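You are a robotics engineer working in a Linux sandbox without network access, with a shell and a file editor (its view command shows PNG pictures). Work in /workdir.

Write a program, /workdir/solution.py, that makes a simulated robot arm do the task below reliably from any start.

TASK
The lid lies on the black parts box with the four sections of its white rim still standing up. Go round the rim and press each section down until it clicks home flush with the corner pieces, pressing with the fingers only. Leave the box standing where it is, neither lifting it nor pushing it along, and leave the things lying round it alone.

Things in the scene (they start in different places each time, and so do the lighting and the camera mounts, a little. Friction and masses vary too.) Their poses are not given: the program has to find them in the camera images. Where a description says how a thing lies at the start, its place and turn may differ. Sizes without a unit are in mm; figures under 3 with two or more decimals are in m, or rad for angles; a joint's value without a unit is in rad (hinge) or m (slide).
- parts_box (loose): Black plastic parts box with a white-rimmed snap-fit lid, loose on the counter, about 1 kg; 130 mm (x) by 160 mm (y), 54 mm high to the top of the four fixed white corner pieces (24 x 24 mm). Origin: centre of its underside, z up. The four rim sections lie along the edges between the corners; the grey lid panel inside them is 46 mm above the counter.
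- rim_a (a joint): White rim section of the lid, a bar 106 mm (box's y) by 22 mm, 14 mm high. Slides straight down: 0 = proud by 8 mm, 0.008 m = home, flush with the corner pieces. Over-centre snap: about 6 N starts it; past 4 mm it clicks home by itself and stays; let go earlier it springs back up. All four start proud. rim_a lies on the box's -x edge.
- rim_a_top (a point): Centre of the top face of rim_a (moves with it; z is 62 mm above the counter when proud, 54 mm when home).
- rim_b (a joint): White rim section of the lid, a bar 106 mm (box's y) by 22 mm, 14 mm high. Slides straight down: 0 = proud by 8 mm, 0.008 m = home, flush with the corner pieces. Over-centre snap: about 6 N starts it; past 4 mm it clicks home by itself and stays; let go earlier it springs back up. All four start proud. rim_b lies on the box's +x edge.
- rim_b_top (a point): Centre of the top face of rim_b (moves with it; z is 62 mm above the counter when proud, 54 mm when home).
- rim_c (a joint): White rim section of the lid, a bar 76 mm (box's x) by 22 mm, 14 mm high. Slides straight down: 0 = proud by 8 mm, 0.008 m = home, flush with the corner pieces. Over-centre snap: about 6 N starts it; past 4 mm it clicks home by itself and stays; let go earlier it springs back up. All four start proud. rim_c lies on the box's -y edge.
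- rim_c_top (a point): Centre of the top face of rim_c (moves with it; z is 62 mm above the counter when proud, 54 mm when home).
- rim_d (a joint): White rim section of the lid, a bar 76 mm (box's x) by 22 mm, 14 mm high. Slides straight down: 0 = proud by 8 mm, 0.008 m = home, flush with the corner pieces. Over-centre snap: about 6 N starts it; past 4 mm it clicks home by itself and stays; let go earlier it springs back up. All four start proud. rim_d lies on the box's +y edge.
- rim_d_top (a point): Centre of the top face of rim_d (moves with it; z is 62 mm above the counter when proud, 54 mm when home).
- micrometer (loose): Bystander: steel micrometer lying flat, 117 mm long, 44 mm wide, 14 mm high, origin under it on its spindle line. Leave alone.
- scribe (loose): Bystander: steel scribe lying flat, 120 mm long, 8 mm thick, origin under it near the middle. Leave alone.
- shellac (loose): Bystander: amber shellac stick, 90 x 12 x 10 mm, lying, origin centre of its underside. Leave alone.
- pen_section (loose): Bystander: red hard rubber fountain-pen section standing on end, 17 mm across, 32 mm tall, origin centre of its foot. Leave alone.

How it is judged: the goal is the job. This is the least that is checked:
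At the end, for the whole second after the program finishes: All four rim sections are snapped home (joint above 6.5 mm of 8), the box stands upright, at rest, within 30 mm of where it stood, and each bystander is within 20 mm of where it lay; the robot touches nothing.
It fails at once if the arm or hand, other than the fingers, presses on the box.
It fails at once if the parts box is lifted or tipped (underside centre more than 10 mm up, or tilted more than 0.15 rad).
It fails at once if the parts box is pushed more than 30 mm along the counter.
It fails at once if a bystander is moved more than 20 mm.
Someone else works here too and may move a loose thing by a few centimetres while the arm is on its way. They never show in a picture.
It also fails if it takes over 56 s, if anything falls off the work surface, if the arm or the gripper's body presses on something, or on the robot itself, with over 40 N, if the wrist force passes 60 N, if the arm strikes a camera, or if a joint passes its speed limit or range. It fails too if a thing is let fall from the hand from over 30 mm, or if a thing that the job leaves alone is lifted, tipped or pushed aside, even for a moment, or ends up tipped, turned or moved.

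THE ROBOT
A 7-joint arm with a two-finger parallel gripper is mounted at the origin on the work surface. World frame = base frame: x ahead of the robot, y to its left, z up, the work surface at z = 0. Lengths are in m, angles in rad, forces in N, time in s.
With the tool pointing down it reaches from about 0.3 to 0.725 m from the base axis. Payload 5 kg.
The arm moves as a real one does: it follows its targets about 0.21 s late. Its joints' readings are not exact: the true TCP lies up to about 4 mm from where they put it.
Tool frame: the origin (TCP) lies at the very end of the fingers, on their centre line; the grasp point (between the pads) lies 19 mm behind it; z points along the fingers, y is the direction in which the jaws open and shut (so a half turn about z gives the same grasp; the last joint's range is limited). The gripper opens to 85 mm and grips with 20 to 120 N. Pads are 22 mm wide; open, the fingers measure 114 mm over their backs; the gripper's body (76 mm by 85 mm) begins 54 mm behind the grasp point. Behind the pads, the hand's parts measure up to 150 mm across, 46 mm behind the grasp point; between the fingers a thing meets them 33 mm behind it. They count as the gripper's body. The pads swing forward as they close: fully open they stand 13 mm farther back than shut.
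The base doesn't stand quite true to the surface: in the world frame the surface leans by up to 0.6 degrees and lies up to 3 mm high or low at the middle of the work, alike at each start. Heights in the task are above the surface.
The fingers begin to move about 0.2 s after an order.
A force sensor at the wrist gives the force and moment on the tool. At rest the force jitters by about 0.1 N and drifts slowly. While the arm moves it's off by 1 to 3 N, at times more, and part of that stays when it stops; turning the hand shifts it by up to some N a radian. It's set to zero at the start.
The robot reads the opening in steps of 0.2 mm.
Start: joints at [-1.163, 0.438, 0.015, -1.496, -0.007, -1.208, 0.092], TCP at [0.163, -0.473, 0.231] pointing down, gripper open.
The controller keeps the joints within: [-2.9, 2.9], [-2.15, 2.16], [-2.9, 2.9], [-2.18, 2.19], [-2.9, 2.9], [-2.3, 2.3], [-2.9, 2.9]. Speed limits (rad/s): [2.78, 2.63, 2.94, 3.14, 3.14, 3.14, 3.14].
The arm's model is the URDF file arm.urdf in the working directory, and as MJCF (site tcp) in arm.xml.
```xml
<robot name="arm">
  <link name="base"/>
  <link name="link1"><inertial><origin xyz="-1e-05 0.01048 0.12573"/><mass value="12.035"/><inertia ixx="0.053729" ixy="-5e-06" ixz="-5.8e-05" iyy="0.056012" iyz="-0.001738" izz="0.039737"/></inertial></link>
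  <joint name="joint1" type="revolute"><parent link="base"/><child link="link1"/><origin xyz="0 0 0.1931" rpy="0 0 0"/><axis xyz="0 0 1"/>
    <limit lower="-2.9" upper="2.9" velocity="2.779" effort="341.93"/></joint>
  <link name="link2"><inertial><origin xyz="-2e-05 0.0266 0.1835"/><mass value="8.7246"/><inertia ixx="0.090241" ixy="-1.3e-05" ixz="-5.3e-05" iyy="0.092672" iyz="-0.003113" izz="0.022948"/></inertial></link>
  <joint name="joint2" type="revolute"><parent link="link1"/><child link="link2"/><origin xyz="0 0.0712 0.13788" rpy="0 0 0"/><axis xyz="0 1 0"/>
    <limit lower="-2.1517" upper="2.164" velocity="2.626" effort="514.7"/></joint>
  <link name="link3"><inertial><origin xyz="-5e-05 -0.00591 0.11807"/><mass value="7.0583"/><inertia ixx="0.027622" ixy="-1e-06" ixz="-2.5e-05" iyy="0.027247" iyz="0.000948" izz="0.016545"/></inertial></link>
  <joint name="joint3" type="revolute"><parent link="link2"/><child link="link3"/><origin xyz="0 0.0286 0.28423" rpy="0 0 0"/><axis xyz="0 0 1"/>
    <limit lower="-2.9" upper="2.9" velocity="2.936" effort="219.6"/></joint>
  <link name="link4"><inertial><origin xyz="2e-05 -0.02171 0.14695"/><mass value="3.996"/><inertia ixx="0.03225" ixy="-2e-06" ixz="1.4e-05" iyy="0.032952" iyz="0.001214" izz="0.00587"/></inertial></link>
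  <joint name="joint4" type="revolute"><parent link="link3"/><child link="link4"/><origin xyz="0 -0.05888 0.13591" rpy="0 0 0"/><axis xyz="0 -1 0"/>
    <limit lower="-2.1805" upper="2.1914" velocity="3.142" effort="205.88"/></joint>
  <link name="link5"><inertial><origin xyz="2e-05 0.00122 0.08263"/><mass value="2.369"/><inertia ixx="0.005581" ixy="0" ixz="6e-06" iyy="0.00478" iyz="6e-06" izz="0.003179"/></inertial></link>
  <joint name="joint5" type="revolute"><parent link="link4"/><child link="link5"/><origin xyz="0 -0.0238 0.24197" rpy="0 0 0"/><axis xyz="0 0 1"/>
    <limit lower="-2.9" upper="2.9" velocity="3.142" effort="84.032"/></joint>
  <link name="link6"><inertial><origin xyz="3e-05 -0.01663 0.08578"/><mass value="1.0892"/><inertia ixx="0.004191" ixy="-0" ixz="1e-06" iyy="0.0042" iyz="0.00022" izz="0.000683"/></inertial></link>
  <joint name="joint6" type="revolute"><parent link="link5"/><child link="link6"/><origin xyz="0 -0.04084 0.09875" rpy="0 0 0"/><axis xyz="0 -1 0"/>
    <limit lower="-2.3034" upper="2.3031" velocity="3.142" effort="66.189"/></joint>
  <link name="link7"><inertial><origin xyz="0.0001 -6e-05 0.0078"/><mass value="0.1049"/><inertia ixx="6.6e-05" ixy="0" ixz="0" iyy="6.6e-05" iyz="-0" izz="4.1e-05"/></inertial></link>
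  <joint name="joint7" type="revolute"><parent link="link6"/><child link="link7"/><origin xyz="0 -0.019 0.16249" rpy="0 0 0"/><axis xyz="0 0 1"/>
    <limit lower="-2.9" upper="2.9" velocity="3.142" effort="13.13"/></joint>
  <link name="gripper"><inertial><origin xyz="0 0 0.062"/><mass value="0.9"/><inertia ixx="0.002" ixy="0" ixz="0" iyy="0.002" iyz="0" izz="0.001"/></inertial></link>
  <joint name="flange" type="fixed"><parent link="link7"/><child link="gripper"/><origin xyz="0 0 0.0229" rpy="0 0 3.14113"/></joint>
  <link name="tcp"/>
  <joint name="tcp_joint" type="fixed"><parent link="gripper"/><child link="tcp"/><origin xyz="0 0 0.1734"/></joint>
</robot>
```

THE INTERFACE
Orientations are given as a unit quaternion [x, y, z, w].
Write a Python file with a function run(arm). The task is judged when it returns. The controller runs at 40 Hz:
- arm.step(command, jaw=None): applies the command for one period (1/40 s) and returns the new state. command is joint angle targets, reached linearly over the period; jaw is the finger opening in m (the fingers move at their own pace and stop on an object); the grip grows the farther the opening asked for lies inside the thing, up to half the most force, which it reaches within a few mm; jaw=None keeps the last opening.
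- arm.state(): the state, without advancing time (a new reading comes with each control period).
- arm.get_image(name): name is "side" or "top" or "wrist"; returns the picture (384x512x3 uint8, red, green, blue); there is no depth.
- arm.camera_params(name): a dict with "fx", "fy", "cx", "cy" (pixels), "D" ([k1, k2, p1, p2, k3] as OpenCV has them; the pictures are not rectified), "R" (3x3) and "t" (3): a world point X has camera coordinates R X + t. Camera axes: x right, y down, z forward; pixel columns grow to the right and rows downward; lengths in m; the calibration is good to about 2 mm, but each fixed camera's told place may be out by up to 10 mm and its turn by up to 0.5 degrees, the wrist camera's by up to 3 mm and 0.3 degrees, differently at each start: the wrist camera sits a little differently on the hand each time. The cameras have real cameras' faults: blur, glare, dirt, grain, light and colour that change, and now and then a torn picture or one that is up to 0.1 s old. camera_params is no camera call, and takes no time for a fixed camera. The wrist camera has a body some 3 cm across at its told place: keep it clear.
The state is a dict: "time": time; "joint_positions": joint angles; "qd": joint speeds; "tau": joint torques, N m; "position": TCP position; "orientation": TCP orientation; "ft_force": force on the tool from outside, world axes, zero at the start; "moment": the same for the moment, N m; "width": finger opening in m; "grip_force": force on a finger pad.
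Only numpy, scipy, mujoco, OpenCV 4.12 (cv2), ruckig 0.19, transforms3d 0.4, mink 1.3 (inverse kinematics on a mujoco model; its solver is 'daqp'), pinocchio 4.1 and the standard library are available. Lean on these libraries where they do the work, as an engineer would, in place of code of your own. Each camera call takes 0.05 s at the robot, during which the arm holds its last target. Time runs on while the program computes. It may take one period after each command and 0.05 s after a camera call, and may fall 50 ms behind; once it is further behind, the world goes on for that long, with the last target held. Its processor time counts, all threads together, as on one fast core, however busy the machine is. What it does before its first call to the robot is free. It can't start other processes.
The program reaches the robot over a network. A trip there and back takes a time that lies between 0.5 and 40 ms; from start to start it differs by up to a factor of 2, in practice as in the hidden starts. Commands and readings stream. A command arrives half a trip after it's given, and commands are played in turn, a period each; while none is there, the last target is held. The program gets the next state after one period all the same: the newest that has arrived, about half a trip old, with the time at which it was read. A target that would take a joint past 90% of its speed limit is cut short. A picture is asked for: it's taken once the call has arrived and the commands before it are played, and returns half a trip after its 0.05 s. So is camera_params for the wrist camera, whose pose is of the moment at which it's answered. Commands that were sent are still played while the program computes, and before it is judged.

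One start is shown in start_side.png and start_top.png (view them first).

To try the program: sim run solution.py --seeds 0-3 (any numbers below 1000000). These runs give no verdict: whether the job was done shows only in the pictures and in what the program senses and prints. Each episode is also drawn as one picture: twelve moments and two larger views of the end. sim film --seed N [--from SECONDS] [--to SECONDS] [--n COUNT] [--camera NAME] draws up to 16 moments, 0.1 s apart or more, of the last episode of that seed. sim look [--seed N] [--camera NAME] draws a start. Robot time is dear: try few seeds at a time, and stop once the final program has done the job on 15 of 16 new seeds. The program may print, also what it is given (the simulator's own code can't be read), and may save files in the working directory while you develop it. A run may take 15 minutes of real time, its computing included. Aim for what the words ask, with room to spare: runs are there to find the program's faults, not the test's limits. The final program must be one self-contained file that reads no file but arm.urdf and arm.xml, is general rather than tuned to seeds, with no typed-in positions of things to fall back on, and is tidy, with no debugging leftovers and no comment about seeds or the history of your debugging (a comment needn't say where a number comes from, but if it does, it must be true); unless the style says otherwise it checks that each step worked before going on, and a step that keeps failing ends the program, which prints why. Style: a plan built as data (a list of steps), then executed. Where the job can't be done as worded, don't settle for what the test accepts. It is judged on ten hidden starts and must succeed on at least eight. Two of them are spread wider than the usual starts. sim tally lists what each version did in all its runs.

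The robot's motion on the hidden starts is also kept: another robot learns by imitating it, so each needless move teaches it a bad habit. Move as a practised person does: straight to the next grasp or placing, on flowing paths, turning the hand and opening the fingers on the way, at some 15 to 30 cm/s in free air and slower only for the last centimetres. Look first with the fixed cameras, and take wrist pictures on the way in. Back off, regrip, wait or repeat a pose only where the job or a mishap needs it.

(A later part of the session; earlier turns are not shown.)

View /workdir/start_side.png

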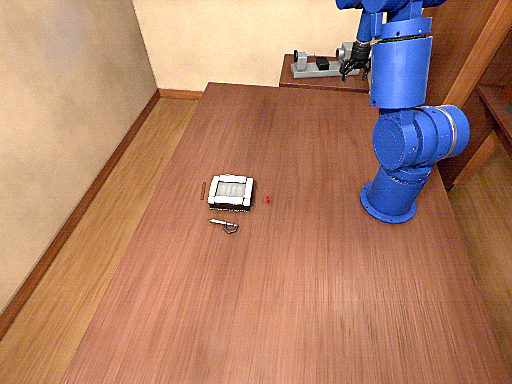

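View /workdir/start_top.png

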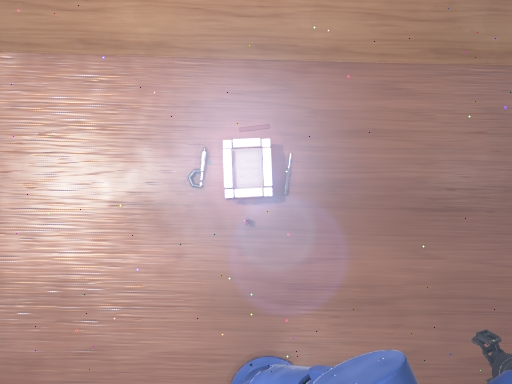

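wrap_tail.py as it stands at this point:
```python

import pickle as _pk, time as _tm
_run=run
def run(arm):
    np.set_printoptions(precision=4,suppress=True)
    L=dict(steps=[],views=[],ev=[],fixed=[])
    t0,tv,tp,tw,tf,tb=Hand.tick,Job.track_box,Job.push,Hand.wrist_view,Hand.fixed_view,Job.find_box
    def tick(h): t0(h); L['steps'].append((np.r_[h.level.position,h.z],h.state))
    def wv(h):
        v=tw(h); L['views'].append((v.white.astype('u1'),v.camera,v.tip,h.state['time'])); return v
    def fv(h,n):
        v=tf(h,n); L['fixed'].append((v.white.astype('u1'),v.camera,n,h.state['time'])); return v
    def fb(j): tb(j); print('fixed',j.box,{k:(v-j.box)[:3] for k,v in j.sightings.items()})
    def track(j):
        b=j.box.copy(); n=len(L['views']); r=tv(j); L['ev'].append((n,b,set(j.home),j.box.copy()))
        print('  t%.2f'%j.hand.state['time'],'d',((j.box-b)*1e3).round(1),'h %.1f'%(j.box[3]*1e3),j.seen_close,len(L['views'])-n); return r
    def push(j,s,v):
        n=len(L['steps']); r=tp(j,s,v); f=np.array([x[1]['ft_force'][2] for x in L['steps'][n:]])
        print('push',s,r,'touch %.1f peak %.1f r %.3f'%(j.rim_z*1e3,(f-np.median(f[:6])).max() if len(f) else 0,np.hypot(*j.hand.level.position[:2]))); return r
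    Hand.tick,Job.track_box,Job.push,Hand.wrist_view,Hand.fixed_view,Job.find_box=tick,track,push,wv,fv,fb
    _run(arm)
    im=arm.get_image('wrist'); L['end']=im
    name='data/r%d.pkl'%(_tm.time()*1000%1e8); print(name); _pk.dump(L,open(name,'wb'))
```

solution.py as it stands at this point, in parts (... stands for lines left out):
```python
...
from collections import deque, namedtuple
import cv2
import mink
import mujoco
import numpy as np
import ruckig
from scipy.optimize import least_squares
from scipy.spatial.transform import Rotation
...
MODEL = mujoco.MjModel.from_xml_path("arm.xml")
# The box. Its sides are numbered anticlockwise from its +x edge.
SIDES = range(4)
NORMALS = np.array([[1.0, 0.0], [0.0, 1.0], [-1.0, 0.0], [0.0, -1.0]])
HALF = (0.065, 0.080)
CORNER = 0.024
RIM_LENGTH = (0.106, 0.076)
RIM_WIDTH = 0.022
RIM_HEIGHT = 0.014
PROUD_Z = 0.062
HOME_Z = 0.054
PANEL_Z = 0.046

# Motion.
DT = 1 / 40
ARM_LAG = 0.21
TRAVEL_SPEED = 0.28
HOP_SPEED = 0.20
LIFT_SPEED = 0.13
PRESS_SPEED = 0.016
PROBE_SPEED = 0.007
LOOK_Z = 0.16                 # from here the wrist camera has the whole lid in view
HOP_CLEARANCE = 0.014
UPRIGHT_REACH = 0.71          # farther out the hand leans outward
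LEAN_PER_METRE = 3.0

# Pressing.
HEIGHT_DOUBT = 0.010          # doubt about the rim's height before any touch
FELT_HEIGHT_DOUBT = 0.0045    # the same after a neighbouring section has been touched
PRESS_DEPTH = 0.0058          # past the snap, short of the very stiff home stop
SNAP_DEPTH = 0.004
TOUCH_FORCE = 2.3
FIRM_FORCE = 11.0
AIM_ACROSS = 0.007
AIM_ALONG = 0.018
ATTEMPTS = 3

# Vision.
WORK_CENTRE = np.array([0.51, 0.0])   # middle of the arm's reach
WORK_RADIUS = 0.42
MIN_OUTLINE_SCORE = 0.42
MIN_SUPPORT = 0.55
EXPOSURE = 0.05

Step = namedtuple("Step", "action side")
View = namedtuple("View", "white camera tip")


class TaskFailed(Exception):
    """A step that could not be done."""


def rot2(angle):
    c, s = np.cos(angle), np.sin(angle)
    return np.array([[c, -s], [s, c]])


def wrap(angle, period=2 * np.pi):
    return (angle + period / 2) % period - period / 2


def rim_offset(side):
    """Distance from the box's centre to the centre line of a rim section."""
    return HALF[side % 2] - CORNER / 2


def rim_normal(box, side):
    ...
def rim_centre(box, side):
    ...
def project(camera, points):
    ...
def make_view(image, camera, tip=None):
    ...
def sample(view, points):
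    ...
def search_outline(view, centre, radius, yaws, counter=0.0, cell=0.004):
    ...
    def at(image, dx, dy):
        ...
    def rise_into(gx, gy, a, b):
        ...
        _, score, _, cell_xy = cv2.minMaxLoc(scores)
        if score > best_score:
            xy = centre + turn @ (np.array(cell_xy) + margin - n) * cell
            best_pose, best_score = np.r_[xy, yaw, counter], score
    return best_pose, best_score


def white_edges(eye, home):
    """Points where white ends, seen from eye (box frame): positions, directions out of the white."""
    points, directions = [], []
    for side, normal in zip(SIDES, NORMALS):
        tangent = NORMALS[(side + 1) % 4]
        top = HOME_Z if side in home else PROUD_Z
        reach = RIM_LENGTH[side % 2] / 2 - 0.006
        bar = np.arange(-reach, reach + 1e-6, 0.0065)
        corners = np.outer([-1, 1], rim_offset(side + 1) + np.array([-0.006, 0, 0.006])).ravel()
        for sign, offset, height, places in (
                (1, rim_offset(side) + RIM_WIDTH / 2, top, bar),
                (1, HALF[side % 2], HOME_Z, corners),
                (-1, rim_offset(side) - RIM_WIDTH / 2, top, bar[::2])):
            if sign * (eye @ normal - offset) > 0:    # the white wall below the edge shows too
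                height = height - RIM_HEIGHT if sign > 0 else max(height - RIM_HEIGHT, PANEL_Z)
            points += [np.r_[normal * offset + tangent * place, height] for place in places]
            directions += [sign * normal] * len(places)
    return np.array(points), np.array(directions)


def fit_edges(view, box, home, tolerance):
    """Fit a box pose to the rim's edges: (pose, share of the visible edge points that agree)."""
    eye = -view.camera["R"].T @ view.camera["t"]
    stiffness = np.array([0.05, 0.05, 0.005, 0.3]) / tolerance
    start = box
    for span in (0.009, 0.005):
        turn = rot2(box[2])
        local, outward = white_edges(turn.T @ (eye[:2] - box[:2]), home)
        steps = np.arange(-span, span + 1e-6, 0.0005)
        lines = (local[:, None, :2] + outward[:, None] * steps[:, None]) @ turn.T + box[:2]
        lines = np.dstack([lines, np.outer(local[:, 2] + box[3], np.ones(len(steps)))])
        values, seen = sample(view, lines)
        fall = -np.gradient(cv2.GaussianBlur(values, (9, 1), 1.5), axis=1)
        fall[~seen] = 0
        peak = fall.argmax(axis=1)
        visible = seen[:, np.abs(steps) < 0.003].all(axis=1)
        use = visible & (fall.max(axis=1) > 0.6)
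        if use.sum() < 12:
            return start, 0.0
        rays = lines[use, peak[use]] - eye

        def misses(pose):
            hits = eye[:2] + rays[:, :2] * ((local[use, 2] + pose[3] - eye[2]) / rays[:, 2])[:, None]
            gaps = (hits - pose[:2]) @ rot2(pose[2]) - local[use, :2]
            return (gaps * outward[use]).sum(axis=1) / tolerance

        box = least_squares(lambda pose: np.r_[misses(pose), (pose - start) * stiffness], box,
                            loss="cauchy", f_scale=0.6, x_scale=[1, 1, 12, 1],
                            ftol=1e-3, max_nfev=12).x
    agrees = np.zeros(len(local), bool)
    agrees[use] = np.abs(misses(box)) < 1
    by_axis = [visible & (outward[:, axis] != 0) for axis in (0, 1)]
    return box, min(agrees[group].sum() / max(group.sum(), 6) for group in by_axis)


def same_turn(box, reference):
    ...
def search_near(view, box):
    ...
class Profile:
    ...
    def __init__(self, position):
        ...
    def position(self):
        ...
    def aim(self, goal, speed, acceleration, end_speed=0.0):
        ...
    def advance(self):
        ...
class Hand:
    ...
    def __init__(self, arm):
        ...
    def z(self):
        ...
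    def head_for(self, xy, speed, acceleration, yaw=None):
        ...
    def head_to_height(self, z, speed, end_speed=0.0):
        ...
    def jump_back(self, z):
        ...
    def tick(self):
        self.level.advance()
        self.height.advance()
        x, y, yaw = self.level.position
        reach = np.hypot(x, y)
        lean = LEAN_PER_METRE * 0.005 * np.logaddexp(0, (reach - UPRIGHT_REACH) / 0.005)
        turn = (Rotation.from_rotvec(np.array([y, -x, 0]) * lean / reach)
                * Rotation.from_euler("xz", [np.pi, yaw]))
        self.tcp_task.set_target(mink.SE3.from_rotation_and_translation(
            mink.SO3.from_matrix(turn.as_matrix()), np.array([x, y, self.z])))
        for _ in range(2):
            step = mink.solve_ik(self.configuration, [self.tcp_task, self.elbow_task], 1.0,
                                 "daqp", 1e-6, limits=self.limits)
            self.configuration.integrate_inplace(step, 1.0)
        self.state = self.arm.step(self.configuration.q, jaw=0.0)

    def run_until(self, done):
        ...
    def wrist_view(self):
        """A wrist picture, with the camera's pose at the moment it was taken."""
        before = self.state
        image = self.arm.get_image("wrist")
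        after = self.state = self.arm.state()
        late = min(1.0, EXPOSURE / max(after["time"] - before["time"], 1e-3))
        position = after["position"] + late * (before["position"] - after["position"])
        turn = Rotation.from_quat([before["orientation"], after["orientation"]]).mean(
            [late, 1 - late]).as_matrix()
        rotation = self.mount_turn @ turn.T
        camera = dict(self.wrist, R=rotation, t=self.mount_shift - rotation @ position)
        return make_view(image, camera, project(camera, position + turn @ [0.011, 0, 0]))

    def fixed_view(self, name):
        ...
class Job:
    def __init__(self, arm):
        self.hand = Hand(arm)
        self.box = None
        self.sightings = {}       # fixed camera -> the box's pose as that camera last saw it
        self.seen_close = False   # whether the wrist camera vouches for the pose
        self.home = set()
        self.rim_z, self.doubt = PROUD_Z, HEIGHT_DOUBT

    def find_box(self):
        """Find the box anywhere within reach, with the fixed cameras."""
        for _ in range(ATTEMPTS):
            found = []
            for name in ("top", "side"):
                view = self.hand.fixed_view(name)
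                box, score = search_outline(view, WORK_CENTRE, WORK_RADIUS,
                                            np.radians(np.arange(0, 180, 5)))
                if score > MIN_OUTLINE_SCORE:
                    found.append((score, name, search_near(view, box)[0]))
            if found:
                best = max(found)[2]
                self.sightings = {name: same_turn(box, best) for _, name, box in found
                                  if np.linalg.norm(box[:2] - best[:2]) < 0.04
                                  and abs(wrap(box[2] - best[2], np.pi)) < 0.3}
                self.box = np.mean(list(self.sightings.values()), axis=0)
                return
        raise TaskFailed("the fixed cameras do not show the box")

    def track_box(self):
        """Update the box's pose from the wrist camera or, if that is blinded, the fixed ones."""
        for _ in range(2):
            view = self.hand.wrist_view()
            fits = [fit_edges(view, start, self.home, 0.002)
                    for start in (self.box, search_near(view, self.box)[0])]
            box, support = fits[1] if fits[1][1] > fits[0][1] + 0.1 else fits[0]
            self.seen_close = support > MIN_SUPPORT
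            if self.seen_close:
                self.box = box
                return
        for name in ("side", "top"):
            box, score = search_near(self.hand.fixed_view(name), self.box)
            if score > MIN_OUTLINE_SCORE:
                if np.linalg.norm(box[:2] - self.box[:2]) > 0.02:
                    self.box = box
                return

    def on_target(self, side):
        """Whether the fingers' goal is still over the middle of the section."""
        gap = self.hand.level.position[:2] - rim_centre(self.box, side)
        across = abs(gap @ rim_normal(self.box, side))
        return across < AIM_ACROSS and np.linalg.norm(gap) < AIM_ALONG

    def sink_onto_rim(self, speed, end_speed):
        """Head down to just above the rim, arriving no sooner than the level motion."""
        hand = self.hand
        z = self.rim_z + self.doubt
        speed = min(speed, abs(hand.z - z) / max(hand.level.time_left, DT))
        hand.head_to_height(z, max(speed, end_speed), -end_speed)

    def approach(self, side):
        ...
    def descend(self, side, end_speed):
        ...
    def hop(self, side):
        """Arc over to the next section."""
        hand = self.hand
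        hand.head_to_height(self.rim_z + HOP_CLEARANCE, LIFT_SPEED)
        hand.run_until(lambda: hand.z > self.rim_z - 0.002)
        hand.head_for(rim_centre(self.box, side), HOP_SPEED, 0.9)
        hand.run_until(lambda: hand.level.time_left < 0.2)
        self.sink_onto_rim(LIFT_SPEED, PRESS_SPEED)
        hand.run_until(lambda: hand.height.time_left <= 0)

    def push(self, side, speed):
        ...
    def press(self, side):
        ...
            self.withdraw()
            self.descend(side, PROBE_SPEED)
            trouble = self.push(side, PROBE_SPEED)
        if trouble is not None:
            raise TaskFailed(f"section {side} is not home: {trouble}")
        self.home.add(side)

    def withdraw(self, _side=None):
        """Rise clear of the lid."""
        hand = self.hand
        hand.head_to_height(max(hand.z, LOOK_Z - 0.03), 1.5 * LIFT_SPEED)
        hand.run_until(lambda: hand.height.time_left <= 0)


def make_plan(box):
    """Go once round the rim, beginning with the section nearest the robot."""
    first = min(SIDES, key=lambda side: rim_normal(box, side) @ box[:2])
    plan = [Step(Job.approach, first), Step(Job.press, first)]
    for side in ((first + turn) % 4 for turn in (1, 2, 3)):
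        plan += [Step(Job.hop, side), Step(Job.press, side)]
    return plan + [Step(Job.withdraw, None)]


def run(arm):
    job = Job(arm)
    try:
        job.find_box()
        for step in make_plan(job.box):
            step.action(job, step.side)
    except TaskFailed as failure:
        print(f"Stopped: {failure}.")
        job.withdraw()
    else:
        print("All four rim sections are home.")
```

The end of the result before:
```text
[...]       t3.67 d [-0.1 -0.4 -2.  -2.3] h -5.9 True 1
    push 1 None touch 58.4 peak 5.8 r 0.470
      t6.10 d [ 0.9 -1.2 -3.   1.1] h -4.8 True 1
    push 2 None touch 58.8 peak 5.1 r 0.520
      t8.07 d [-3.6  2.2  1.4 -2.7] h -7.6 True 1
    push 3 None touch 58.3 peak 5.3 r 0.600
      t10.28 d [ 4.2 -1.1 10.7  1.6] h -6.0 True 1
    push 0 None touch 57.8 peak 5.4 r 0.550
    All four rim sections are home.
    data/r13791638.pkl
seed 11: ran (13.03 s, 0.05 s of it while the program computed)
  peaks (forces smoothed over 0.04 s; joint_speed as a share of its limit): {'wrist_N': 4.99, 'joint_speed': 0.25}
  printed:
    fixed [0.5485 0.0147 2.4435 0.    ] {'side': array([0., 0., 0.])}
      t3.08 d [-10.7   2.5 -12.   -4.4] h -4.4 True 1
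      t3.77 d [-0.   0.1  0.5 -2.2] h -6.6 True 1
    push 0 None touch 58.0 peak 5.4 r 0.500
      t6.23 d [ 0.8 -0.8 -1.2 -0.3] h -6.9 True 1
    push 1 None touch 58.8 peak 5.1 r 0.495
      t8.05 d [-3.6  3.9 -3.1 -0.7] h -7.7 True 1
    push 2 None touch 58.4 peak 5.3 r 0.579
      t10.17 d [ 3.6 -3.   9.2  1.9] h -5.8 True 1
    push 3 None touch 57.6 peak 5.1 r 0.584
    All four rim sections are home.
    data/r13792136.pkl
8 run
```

```bash
cd /workdir; cat > ov.py <<'E'
import pickle,glob,cv2,numpy as np,solution as S
rows=[]
for f in ['r13780895','r13791378','r13791764','r13737325']:
    L=pickle.load(open(f'data/{f}.pkl','rb'));row=[]
    for k in (1,2,3):
        n,b,home,a=L['ev'][k];w,cam,tip,t=L['views'][n];b=L['ev'][1][3]
        im=cv2.cvtColor(cv2.resize(w,None,fx=2,fy=2),cv2.COLOR_GRAY2BGR)
        eye=-cam['R'].T@cam['t'];T=S.rot2(b[2]);P,_=S.white_edges(T.T@(eye[:2]-b[:2]),home)
        W=np.c_[P[:,:2]@T.T+b[:2],P[:,2]+b[3]];_,seen=S.sample(S.View(w.astype('f4'),cam,tip),W[None])
        for p,s in zip(S.project(cam,W),seen[0]): cv2.circle(im,tuple((p*2+.5).round().astype(int)),2,(0,0,255) if s else (255,0,0),-1)
        row.append(im[:560,190:840] if k!=2 else im[:560,60:710])
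    rows.append(np.hstack(row))
cv2.imwrite('o.png',np.vstack(rows))
E
python3 ov.py
```

View /workdir/o.png

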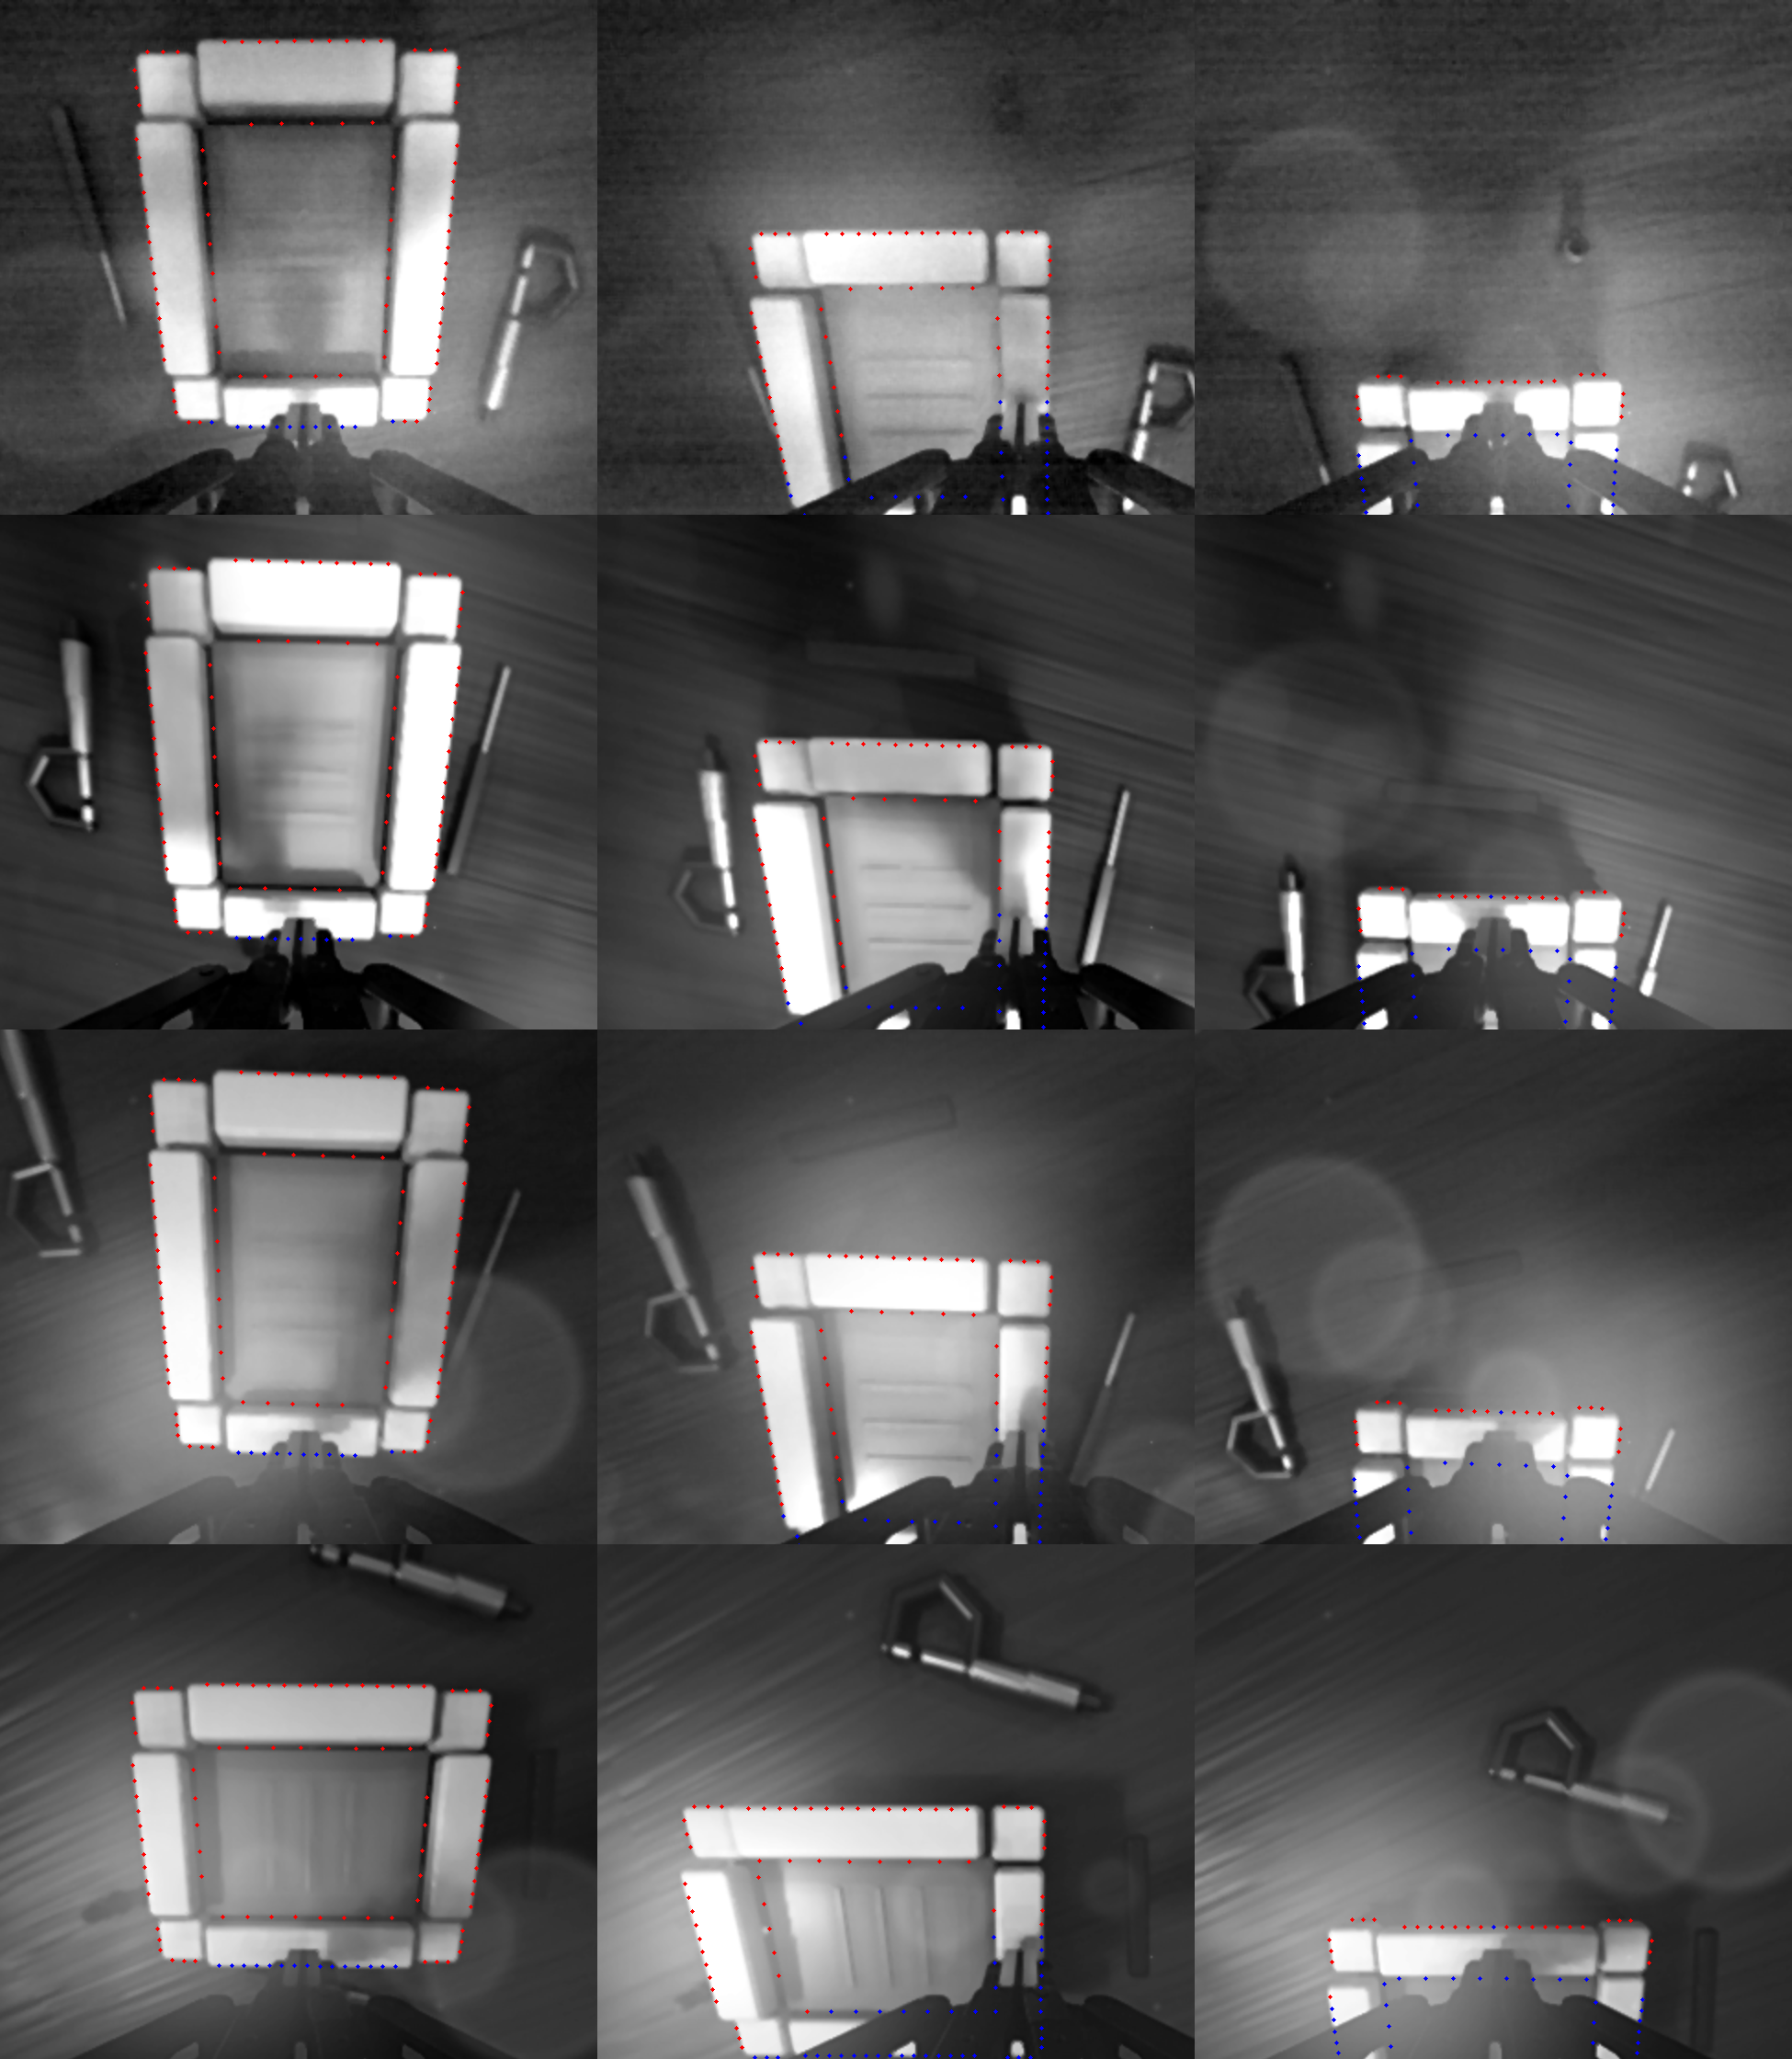

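```bash
cd /workdir; cat > ev.py <<'E'
import pickle,glob,cv2,numpy as np,types
np.set_printoptions(precision=2,suppress=True,linewidth=160)
src=open('solution.py').read()
Ls=[pickle.load(open(f,'rb')) for f in sorted(glob.glob('data/r*.pkl'))]
for name,s in (('wall',src),('top',src.replace("if sign * (eye @ normal - offset) > 0:","if False:")),('innerwall',src.replace("if sign * (eye @ normal - offset) > 0:","if sign<0 and sign * (eye @ normal - offset) > 0:"))):
    S=types.ModuleType('S');exec(s,S.__dict__);rng=np.random.default_rng(0)
    E=[];Su=[];rec=np.zeros((5,3),int)
    for L in Ls:
        ref=None
        V=[(S.View(L['views'][n][0].astype('f4'),*L['views'][n][1:3]),home) for n,_,home,_ in L['ev'][:5]]
        ref=S.fit_edges(V[1][0],L['ev'][1][3],set(),.002)[0]
        f=[S.fit_edges(v,ref,h,.002) for v,h in V]
        E.append([np.linalg.norm(a[0][:2]-ref[:2])*1e3 for a in f]);Su.append([a[1] for a in f])
        for k,(v,h) in enumerate(V):
            for _ in range(6):
                a=rng.uniform(0,7);st=ref+np.r_[rng.uniform(.015,.06)*np.array([np.cos(a),np.sin(a)]),rng.uniform(-.3,.3),0]
                if k==0: st[3]=0
                fits=[S.fit_edges(v,x,h,.002) for x in (st,S.search_near(v,st)[0])]
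                b,su=fits[1] if fits[1][1]>fits[0][1]+.1 else fits[0]
                rec[k,2 if su<=S.MIN_SUPPORT else int(np.linalg.norm(b[:2]-ref[:2])>.008)]+=1
    print(name,'maxerr',np.max(E,0),'minsup',np.min(Su,0),'mean',np.mean(Su,0),'ok/wrong/none',rec.tolist())
E
OMP_NUM_THREADS=1 OPENBLAS_NUM_THREADS=1 python3 ev.py
```

```text
wall maxerr [0.81 0.17 2.14 5.72 3.47] minsup [0.72 0.59 0.81 0.75 0.76] mean [0.8  0.74 0.83 0.9  0.86] ok/wrong/none [[72, 0, 0], [70, 2, 0], [72, 0, 0], [26, 5, 41], [71, 1, 0]]
top maxerr [0.76 0.13 2.   5.27 3.01] minsup [0.86 0.74 0.81 0.76 0.82] mean [0.97 0.9  0.93 0.93 0.97] ok/wrong/none [[72, 0, 0], [72, 0, 0], [72, 0, 0], [27, 6, 39], [71, 1, 0]]
innerwall maxerr [0.81 0.17 2.14 5.51 3.47] minsup [0.72 0.59 0.81 0.71 0.76] mean [0.8  0.74 0.83 0.9  0.86] ok/wrong/none [[72, 0, 0], [70, 2, 0], [72, 0, 0], [28, 5, 39], [72, 0, 0]]
```

```bash
cd /workdir; cat > ed.py <<'E'
s=open('solution.py').read()
def rep(a,b):
    global s
    assert s.count(a)==1,a
    s=s.replace(a,b)
def between(a,b,new):
    global s
    i=s.index(a);j=s.index(b,i);s=s[:i]+new+s[j:]
rep("RIM_HEIGHT = 0.014\n","");rep("PANEL_Z = 0.046\n","")
between('def white_edges','    points, directions = [], []','''def white_edges(home):
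    """Points on the white parts' top edges (box frame) and the directions out of the white."""
''')
between("            if sign * (eye @","            points +=","")
rep('''    start = box
    for span in (0.009, 0.005):
        turn = rot2(box[2])
        local, outward = white_edges(turn.T @ (eye[:2] - box[:2]), home)
''','''    local, outward = white_edges(home)
    start = box
    for span in (0.009, 0.005):
        turn = rot2(box[2])
''')
rep("def fit_edges(view, box, home, tolerance):","def fit_edges(view, box, home):")
rep("stiffness = np.array([0.05, 0.05, 0.005, 0.3]) / tolerance","stiffness = np.array([0.05, 0.05, 0.005, 0.3]) / EDGE_TOLERANCE    # pull to the given pose")
rep("sum(axis=1) / tolerance","sum(axis=1) / EDGE_TOLERANCE")
rep("MIN_SUPPORT = 0.55\nEXPOSURE = 0.05\n","""EDGE_TOLERANCE = 0.002
MIN_SUPPORT = 0.6
REAL_SHIFT = 0.012            # a smaller change between two sightings is only noise
CAMERA_CALL = 0.05
""")
rep("EXPOSURE /","CAMERA_CALL /")
rep("PRESS_DEPTH = 0.0058          #","PRESS_DEPTH = 0.006           #")
rep("SNAP_DEPTH = 0.004\n","CLICK_DEPTH = 0.0046          # a section that no longer pushes back here has snapped\n")
rep('''View = namedtuple("View", "white camera tip")
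''','''View = namedtuple("View", "white camera tip")
BOX_MOVED = "the box has moved"
''')
rep("# fixed camera -> the box's pose as that camera last saw it","# fixed camera -> the box's pose as that camera first saw it")
between("    def track_box","    def on_target",'''    def track_box(self):
        """Update the box's pose from the wrist camera or, if that is blinded, the fixed ones."""
        for _ in range(2):
            view = self.hand.wrist_view()
            fits = [fit_edges(view, start, self.home)
                    for start in (self.box, search_near(view, self.box)[0])]
            box, support = fits[1] if fits[1][1] > fits[0][1] + 0.1 else fits[0]
            if support > MIN_SUPPORT:
                # After the first section the hand hides much of the lid: follow real moves only.
                settled = self.home and self.seen_close
                if not settled or np.linalg.norm(box[:2] - self.box[:2]) > REAL_SHIFT:
                    self.box = box
                self.seen_close = True
                return
        if not self.seen_close:
            self.track_box_from_afar()

    def track_box_from_afar(self):
        """Follow a move of the box by how its picture has shifted in a fixed camera."""
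        for name, before in sorted(self.sightings.items()):
            now, score = search_near(self.hand.fixed_view(name), before)
            if score > MIN_OUTLINE_SCORE:
                if np.linalg.norm(now[:2] - before[:2]) > REAL_SHIFT:
                    self.box = np.mean(list(self.sightings.values()), axis=0) + now - before
                return

''')
between("    def push(","    def withdraw",'''    def push(self, side, probing=False):
        """One guarded push on a section. Returns None if it is home, or else what went wrong.

        A probing push is slow and goes deep enough to feel a section that is home already.
        """
        hand = self.hand
        home_z = HOME_Z + (self.rim_z - PROUD_Z if self.home else self.box[3])
        flush = (PROUD_Z - HOME_Z) / 2
        speed = PROBE_SPEED if probing else PRESS_SPEED
        floor = home_z - flush if probing else self.rim_z - self.doubt
        hand.head_to_height(floor, speed)
        forces = deque(maxlen=7)
        for _ in range(5):
            hand.tick()
            forces.append(hand.state["ft_force"][2])
        self.track_box()
        if not self.on_target(side):
            return BOX_MOVED

        touch, rest = None, 0.0
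        while rest < ARM_LAG + 0.3:
            hand.tick()
            z, force = hand.state["position"][2], hand.state["ft_force"][2]
            load = force - np.median(forces)
            rest = rest + DT if hand.height.time_left <= 0 else 0.0
            if load > FIRM_FORCE:
                hand.jump_back(z + 0.006)
                if probing and self.seen_close and abs(z - home_z) < flush:
                    return None
                return "the fingers met something firm"
            if touch is None:
                if load > TOUCH_FORCE:
                    touch = z
                    hand.head_to_height(touch - PRESS_DEPTH, speed)
                else:
                    forces.append(force)
            elif touch - z < 0.001 and load < TOUCH_FORCE / 2:    # only a jolt of the sensor
                touch = None
                hand.head_to_height(floor, speed)
            elif touch - z > CLICK_DEPTH and load < TOUCH_FORCE:
                self.rim_z, self.doubt = touch, FELT_HEIGHT_DOUBT
                return None
        return "the fingers felt no section" if touch is None else "the section did not click"

    def press(self, side):
        """Press a section home, following the box if it moves and looking again after a miss."""
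        trouble = self.push(side)
        for _ in range(RETRIES):
            if trouble is None:
                break
            print(f"Section {side}: {trouble}; trying again.")
            if trouble == BOX_MOVED:
                self.hop(side)
                trouble = self.push(side)
            else:
                self.seen_close = False
                self.withdraw()
                self.descend(side, PROBE_SPEED)
                trouble = self.push(side, probing=True)
        if trouble is not None:
            raise TaskFailed(f"section {side} is not home: {trouble}")
        self.home.add(side)

''')
rep("ATTEMPTS = 3\n","RETRIES = 3\n")
rep("for _ in range(ATTEMPTS):","for _ in range(1 + RETRIES):")
rep("home_z = HOME_Z + (self.rim_z - PROUD_Z if self.home else self.box[3])","felt = self.doubt == FELT_HEIGHT_DOUBT\n        home_z = HOME_Z + (self.rim_z - PROUD_Z if felt else self.box[3])")
rep('''        hand.run_until(lambda: hand.z > self.rim_z - 0.002)
''','''        hand.run_until(lambda: hand.z > self.rim_z - 0.002)
''')
rep('''        hand.run_until(lambda: hand.level.time_left < 0.2)
''','''        hand.run_until(lambda: hand.level.time_left < 0.2 and hand.height.time_left <= 0)
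''')
open('solution.py','w').write(s)
w=open('wrap_tail.py').read()
w=w.replace("def push(j,s,v):","def push(j,s,probing=False):").replace("r=tp(j,s,v);","r=tp(j,s,probing);")
w=w.replace("    im=arm.get","""    z=np.array([x[1]['position'][2] for x in L['steps']])
    print('depths',[round((t-z[n:n+20].min())*1e3,1) for n,t in L['ends']])
    im=arm.get""").replace("fixed=[])","fixed=[],ends=[])").replace("        print('push'","        L['ends'].append((len(L['steps'])-1,j.rim_z))\n        print('push'")
open('wrap_tail.py','w').write(w)
E
python3 ed.py
cat > fake.py <<'E'
import numpy as np,solution as S,mujoco,pickle,glob
d0=pickle.load(open(glob.glob('data/p0*')[0],'rb'))
D=mujoco.MjData(S.MODEL)
class A:
    def __init__(s): s.q=[d0['s']['joint_positions']];s.e=[]
    def state(s): return d0['s']
    def camera_params(s,n): return d0[n+'_p']
    def step(s,q,jaw): 
        s.q.append(q.copy());D.qpos[:]=q;mujoco.mj_kinematics(S.MODEL,D);h=job.hand
        s.e.append((np.linalg.norm(D.site_xpos[0]-[*h.level.position[:2],h.z]),np.arccos(min(1,-D.site_xmat[0][8]))));return d0['s']
S.Job.track_box=lambda j:None
def press(j,s):
    j.hand.head_to_height(.052,.016);j.hand.run_until(lambda:j.hand.height.time_left<=0)
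S.Job.press=press
for xy in ((.70,0),(.62,.33),(.62,-.33),(.40,.35),(.38,0),(.40,-.35),(.45,.3)):
    out=[]
    for yaw in np.arange(0,3.1,.4):
        a=A();job=S.Job(a);job.box=np.r_[xy,yaw,0]
        for st in S.make_plan(job.box): st.action(job,st.side)
        q=np.array(a.q);out.append([*np.max(a.e,0),np.abs(np.diff(q,axis=0)).max()*40,np.abs(q[:,3]).max(),np.abs(q[:,6]).max()])
    print(xy,'err,tilt,qd,q4,q7',np.max(out,0).round(4))
E
OMP_NUM_THREADS=1 python3 fake.py
cat > inj.py <<'E'

import os
_run2=run
def run(arm):
    mode=MODE
    fb,pr,wv=Job.find_box,Job.press,Hand.wrist_view
    cnt=[0]
    def find(j):
        fb(j)
        if mode=='moved': j.box=j.box+[.025,-.03,.2,0]
    def press(j,s):
        cnt[0]+=1
        if mode=='moved' and cnt[0]==1:
            pr(j,s); j.box=j.box+[-.02,.025,0,0]; return
        pr(j,s)
        if mode=='again' and cnt[0]==2: Job.hop(j,s); pr(j,s)
    def blind(h):
        v=wv(h); return View(v.white*0+255,v.camera,v.tip)
    Job.find_box,Job.press=find,press
    if mode=='blind': Hand.wrist_view=blind
    _run2(arm)
E
i=12; for m in moved again blind; do (cat solution.py wrap_tail.py; sed "s/MODE/'$m'/" inj.py) > dev_$m.py; echo == $m; sim run dev_$m.py --seeds $i; i=$((i+1)); done
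```

```text
(0.7, 0) err,tilt,qd,q4,q7 [0.     0.1739 1.2705 1.7353 0.9173]
(0.62, 0.33) err,tilt,qd,q4,q7 [0.     0.1807 1.2666 2.0001 0.7378]
(0.62, -0.33) err,tilt,qd,q4,q7 [0.     0.1798 1.2732 1.5398 0.8217]
(0.4, 0.35) err,tilt,qd,q4,q7 [0.0031 0.0039 2.3292 2.1305 0.9181]
(0.38, 0) err,tilt,qd,q4,q7 [1.4000e-03 1.9000e-03 1.8116e+00 2.1305e+00 1.0330e+00]
(0.4, -0.35) err,tilt,qd,q4,q7 [0.     0.     0.7978 1.8351 0.7467]
(0.45, 0.3) err,tilt,qd,q4,q7 [1.1000e-03 1.3000e-03 1.8366e+00 2.1305e+00 7.6940e-01]
== moved
seed 12: ran (13.87 s, 0.05 s of it while the program computed)
  peaks (forces smoothed over 0.04 s; joint_speed as a share of its limit): {'wrist_N': 5.63, 'joint_speed': 0.26}
  printed:
    fixed [0.5556 0.0701 3.0798 0.    ] {'top': array([-0.0264,  0.0324, -0.2   ]), 'side': array([-0.0236,  0.0276, -0.2   ])}
      t3.16 d [ -24.5   25.9 -194.6   -3.5] h -3.5 True 1
      t4.00 d [-0.7 -0.  -4.8 -1.8] h -5.3 True 1
    push 0 None touch 57.7 peak 6.2 r 0.492
      t6.32 d [ 20.4 -25.1   4.9   1.1] h -4.2 True 1
    push 1 the box has moved touch 57.7 peak 0.3 r 0.496
    Section 1: the box has moved; trying again.
      t7.18 d [0. 0. 0. 0.] h -4.2 True 1
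    push 1 None touch 58.1 peak 5.4 r 0.514
      t9.03 d [0. 0. 0. 0.] h -4.2 True 1
    push 2 None touch 57.7 peak 5.2 r 0.588
      t11.04 d [0. 0. 0. 0.] h -4.2 True 1
    push 3 None touch 56.8 peak 5.5 r 0.571
    All four rim sections are home.
    depths [np.float64(5.9), np.float64(-3.1), np.float64(5.8), np.float64(5.3), np.float64(5.9)]
    data/r13923211.pkl
seed 12 drawn, picture: /workdir/pics/film_26_12.png
1 run
== again
seed 13: ran (18.67 s)
  peaks (forces smoothed over 0.04 s; joint_speed as a share of its limit): {'wrist_N': 17.44, 'joint_speed': 0.27}
  printed:
    fixed [0.646  0.0671 2.8798 0.    ] {'top': array([0.0068, 0.0023, 0.    ]), 'side': array([-0.0068, -0.0023,  0.    ])}
      t3.33 d [ 0.1 -4.2  8.1 -3.6] h -3.6 True 1
      t4.02 d [ 0.2  0.2  1.6 -1.5] h -5.2 True 1
    push 0 None touch 57.4 peak 5.7 r 0.600
      t6.51 d [0. 0. 0. 0.] h -5.2 True 1
    push 1 None touch 58.0 peak 5.2 r 0.629
      t8.15 d [0. 0. 0. 0.] h -5.2 True 1
    push 1 the fingers felt no section touch 58.0 peak 0.5 r 0.629
    Section 1: the fingers felt no section; trying again.
      t10.04 d [ 1.3 -1.4  7.5  1.5] h -3.7 True 1
      t10.83 d [0. 0. 0. 0.] h -3.7 True 1
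    push 1 None touch 58.0 peak 12.8 r 0.631
      t13.75 d [0. 0. 0. 0.] h -3.7 True 1
    push 2 None touch 57.4 peak 6.2 r 0.701
      t15.82 d [0. 0. 0. 0.] h -3.7 True 1
    push 3 None touch 56.8 peak 4.9 r 0.676
    All four rim sections are home.
    depths [np.float64(6.0), np.float64(5.6), np.float64(4.4), np.float64(8.0), np.float64(5.7), np.float64(5.9)]
    data/r13938838.pkl
seed 13 drawn, picture: /workdir/pics/film_27_13.png
1 run
== blind
seed 14: ran (13.03 s)
  peaks (forces smoothed over 0.04 s; joint_speed as a share of its limit): {'wrist_N': 5.47, 'joint_speed': 0.23}
  printed:
    fixed [ 0.5523 -0.0706  0.1222  0.    ] {'top': array([-0.0042,  0.0016,  0.0349]), 'side': array([ 0.0042, -0.0016, -0.0349])}
      t2.73 d [0. 0. 0. 0.] h 0.0 False 2
      t3.54 d [0. 0. 0. 0.] h 0.0 False 2
    push 2 None touch 58.8 peak 6.1 r 0.506
      t6.06 d [0. 0. 0. 0.] h 0.0 False 2
    push 3 None touch 59.1 peak 5.8 r 0.577
      t8.10 d [0. 0. 0. 0.] h 0.0 False 2
    push 0 None touch 58.6 peak 5.0 r 0.608
      t10.21 d [0. 0. 0. 0.] h 0.0 False 2
    push 1 None touch 58.2 peak 5.6 r 0.544
    All four rim sections are home.
    depths [np.float64(5.9), np.float64(5.4), np.float64(5.7), np.float64(5.9)]
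    data/r13952331.pkl
seed 14 drawn, picture: /workdir/pics/film_28_14.png
1 run
```

```bash
cd /workdir; cat > ed2.py <<'E'
s=open('solution.py').read()
def rep(a,b):
    global s
    assert s.count(a)==1,a
    s=s.replace(a,b)
rep("UPRIGHT_REACH = 0.71 ","LEAST_REACH = 0.33            # paths bow round the base, to keep the elbow within its range\nUPRIGHT_REACH = 0.71 ")
rep("LEAN_PER_METRE = 3.0\n","LEAN_PER_METRE = 3.0\nARRIVAL_TOLERANCE = 0.015\n")
rep('''def rim_offset''','''def soft_excess(value, softness):
    """max(value, 0) with the corner rounded off."""
    return softness * np.logaddexp(0, value / softness)


def rim_offset''')
rep('''        reach = np.hypot(x, y)
        lean = LEAN_PER_METRE * 0.005 * np.logaddexp(0, (reach - UPRIGHT_REACH) / 0.005)
        turn = (Rotation.from_rotvec(np.array([y, -x, 0]) * lean / reach)
''','''        reach = np.hypot(x, y)
        outward = np.array([x, y, 0]) / reach
        position = np.array([x, y, self.z]) + outward * soft_excess(LEAST_REACH - reach, 0.012)
        lean = LEAN_PER_METRE * soft_excess(reach - UPRIGHT_REACH, 0.005)
        turn = (Rotation.from_rotvec(lean * np.cross(outward, [0, 0, 1]))
''')
rep("np.array([x, y, self.z])))","position))")
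rep('''        self.rim_z, self.doubt = PROUD_Z, HEIGHT_DOUBT
''','''        self.rim_z = PROUD_Z      # height at which the fingers expect a proud section
        self.rim_felt = False

    @property
    def doubt(self):
        return FELT_HEIGHT_DOUBT if self.rim_felt else HEIGHT_DOUBT
''')
rep("        felt = self.doubt == FELT_HEIGHT_DOUBT\n","");rep("if felt else","if self.rim_felt else")
rep("self.rim_z, self.doubt = touch, FELT_HEIGHT_DOUBT","self.rim_z, self.rim_felt = touch, True")
rep('''            return BOX_MOVED
''','''            return BOX_MOVED
        if np.linalg.norm(hand.state["position"][:2] - hand.level.position[:2]) > ARRIVAL_TOLERANCE:
            return "the hand did not get there"
''')
rep("                self.withdraw()\n","                self.rise()\n")
rep("        job.withdraw()\n","        job.rise()\n")
rep('''    def withdraw(self, _side=None):
        """Rise clear of the lid."""
''','''    def rise(self):
''')
rep('''

def make_plan''','''
    def withdraw(self, _side):
        """Rise clear of the lid."""
        self.rise()
        if self.hand.state["position"][2] < self.rim_z + HOP_CLEARANCE:
            raise TaskFailed("the hand did not come clear of the lid")


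def make_plan''')
open('solution.py','w').write(s)
E
python3 ed2.py; OMP_NUM_THREADS=1 python3 fake.py; sim run solution.py --seeds 100-107
```

```text
(0.7, 0) err,tilt,qd,q4,q7 [0.     0.1739 1.2705 1.7353 0.9173]
(0.62, 0.33) err,tilt,qd,q4,q7 [1.6000e-03 1.8070e-01 1.2666e+00 1.9959e+00 7.3780e-01]
(0.62, -0.33) err,tilt,qd,q4,q7 [0.     0.1798 1.2732 1.5398 0.8217]
(0.4, 0.35) err,tilt,qd,q4,q7 [0.0749 0.     1.0979 2.0931 0.918 ]
(0.38, 0) err,tilt,qd,q4,q7 [3.5400e-02 1.2000e-03 1.4560e+00 2.1305e+00 1.0426e+00]
(0.4, -0.35) err,tilt,qd,q4,q7 [0.     0.     0.7978 1.8351 0.7467]
(0.45, 0.3) err,tilt,qd,q4,q7 [0.0442 0.     0.979  2.0852 0.7694]
seed 100: ran (12.71 s, 0.05 s of it while the program computed)
  peaks (forces smoothed over 0.04 s; joint_speed as a share of its limit): {'wrist_N': 5.45, 'joint_speed': 0.24}
  printed:
    All four rim sections are home.
seed 101: ran (13.02 s, 0.11 s of it while the program computed)
  peaks (forces smoothed over 0.04 s; joint_speed as a share of its limit): {'wrist_N': 4.82, 'joint_speed': 0.29}
  printed:
    All four rim sections are home.
seed 102: ran (12.43 s, 0.05 s of it while the program computed)
  peaks (forces smoothed over 0.04 s; joint_speed as a share of its limit): {'wrist_N': 5.17, 'joint_speed': 0.23}
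  printed:
    All four rim sections are home.
seed 103: ran (12.54 s, 0.11 s of it while the program computed)
  peaks (forces smoothed over 0.04 s; joint_speed as a share of its limit): {'wrist_N': 4.5, 'joint_speed': 0.28}
  printed:
    All four rim sections are home.
seed 104: ran (12.64 s)
  peaks (forces smoothed over 0.04 s; joint_speed as a share of its limit): {'wrist_N': 5.23, 'joint_speed': 0.24}
  printed:
    All four rim sections are home.
seed 105: ran (13.39 s, 0.11 s of it while the program computed)
  peaks (forces smoothed over 0.04 s; joint_speed as a share of its limit): {'wrist_N': 5.63, 'joint_speed': 0.3}
  printed:
    All four rim sections are home.
seed 106: ran (11.68 s, 0.05 s of it while the program computed)
  peaks (forces smoothed over 0.04 s; joint_speed as a share of its limit): {'wrist_N': 4.73, 'joint_speed': 0.25}
  printed:
    All four rim sections are home.
seed 107: ran (12.44 s, 0.05 s of it while the program computed)
  peaks (forces smoothed over 0.04 s; joint_speed as a share of its limit): {'wrist_N': 5.43, 'joint_speed': 0.24}
  printed:
    All four rim sections are home.
seed 100 drawn, picture: /workdir/pics/film_36_100.png
seed 101 drawn, picture: /workdir/pics/film_36_101.png
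seed 102 drawn, picture: /workdir/pics/film_36_102.png
seed 103 drawn, picture: /workdir/pics/film_36_103.png
seed 104 drawn, picture: /workdir/pics/film_36_104.png
seed 105 drawn, picture: /workdir/pics/film_36_105.png
seed 106 drawn, picture: /workdir/pics/film_36_106.png
seed 107 drawn, picture: /workdir/pics/film_36_107.png
8 run
```

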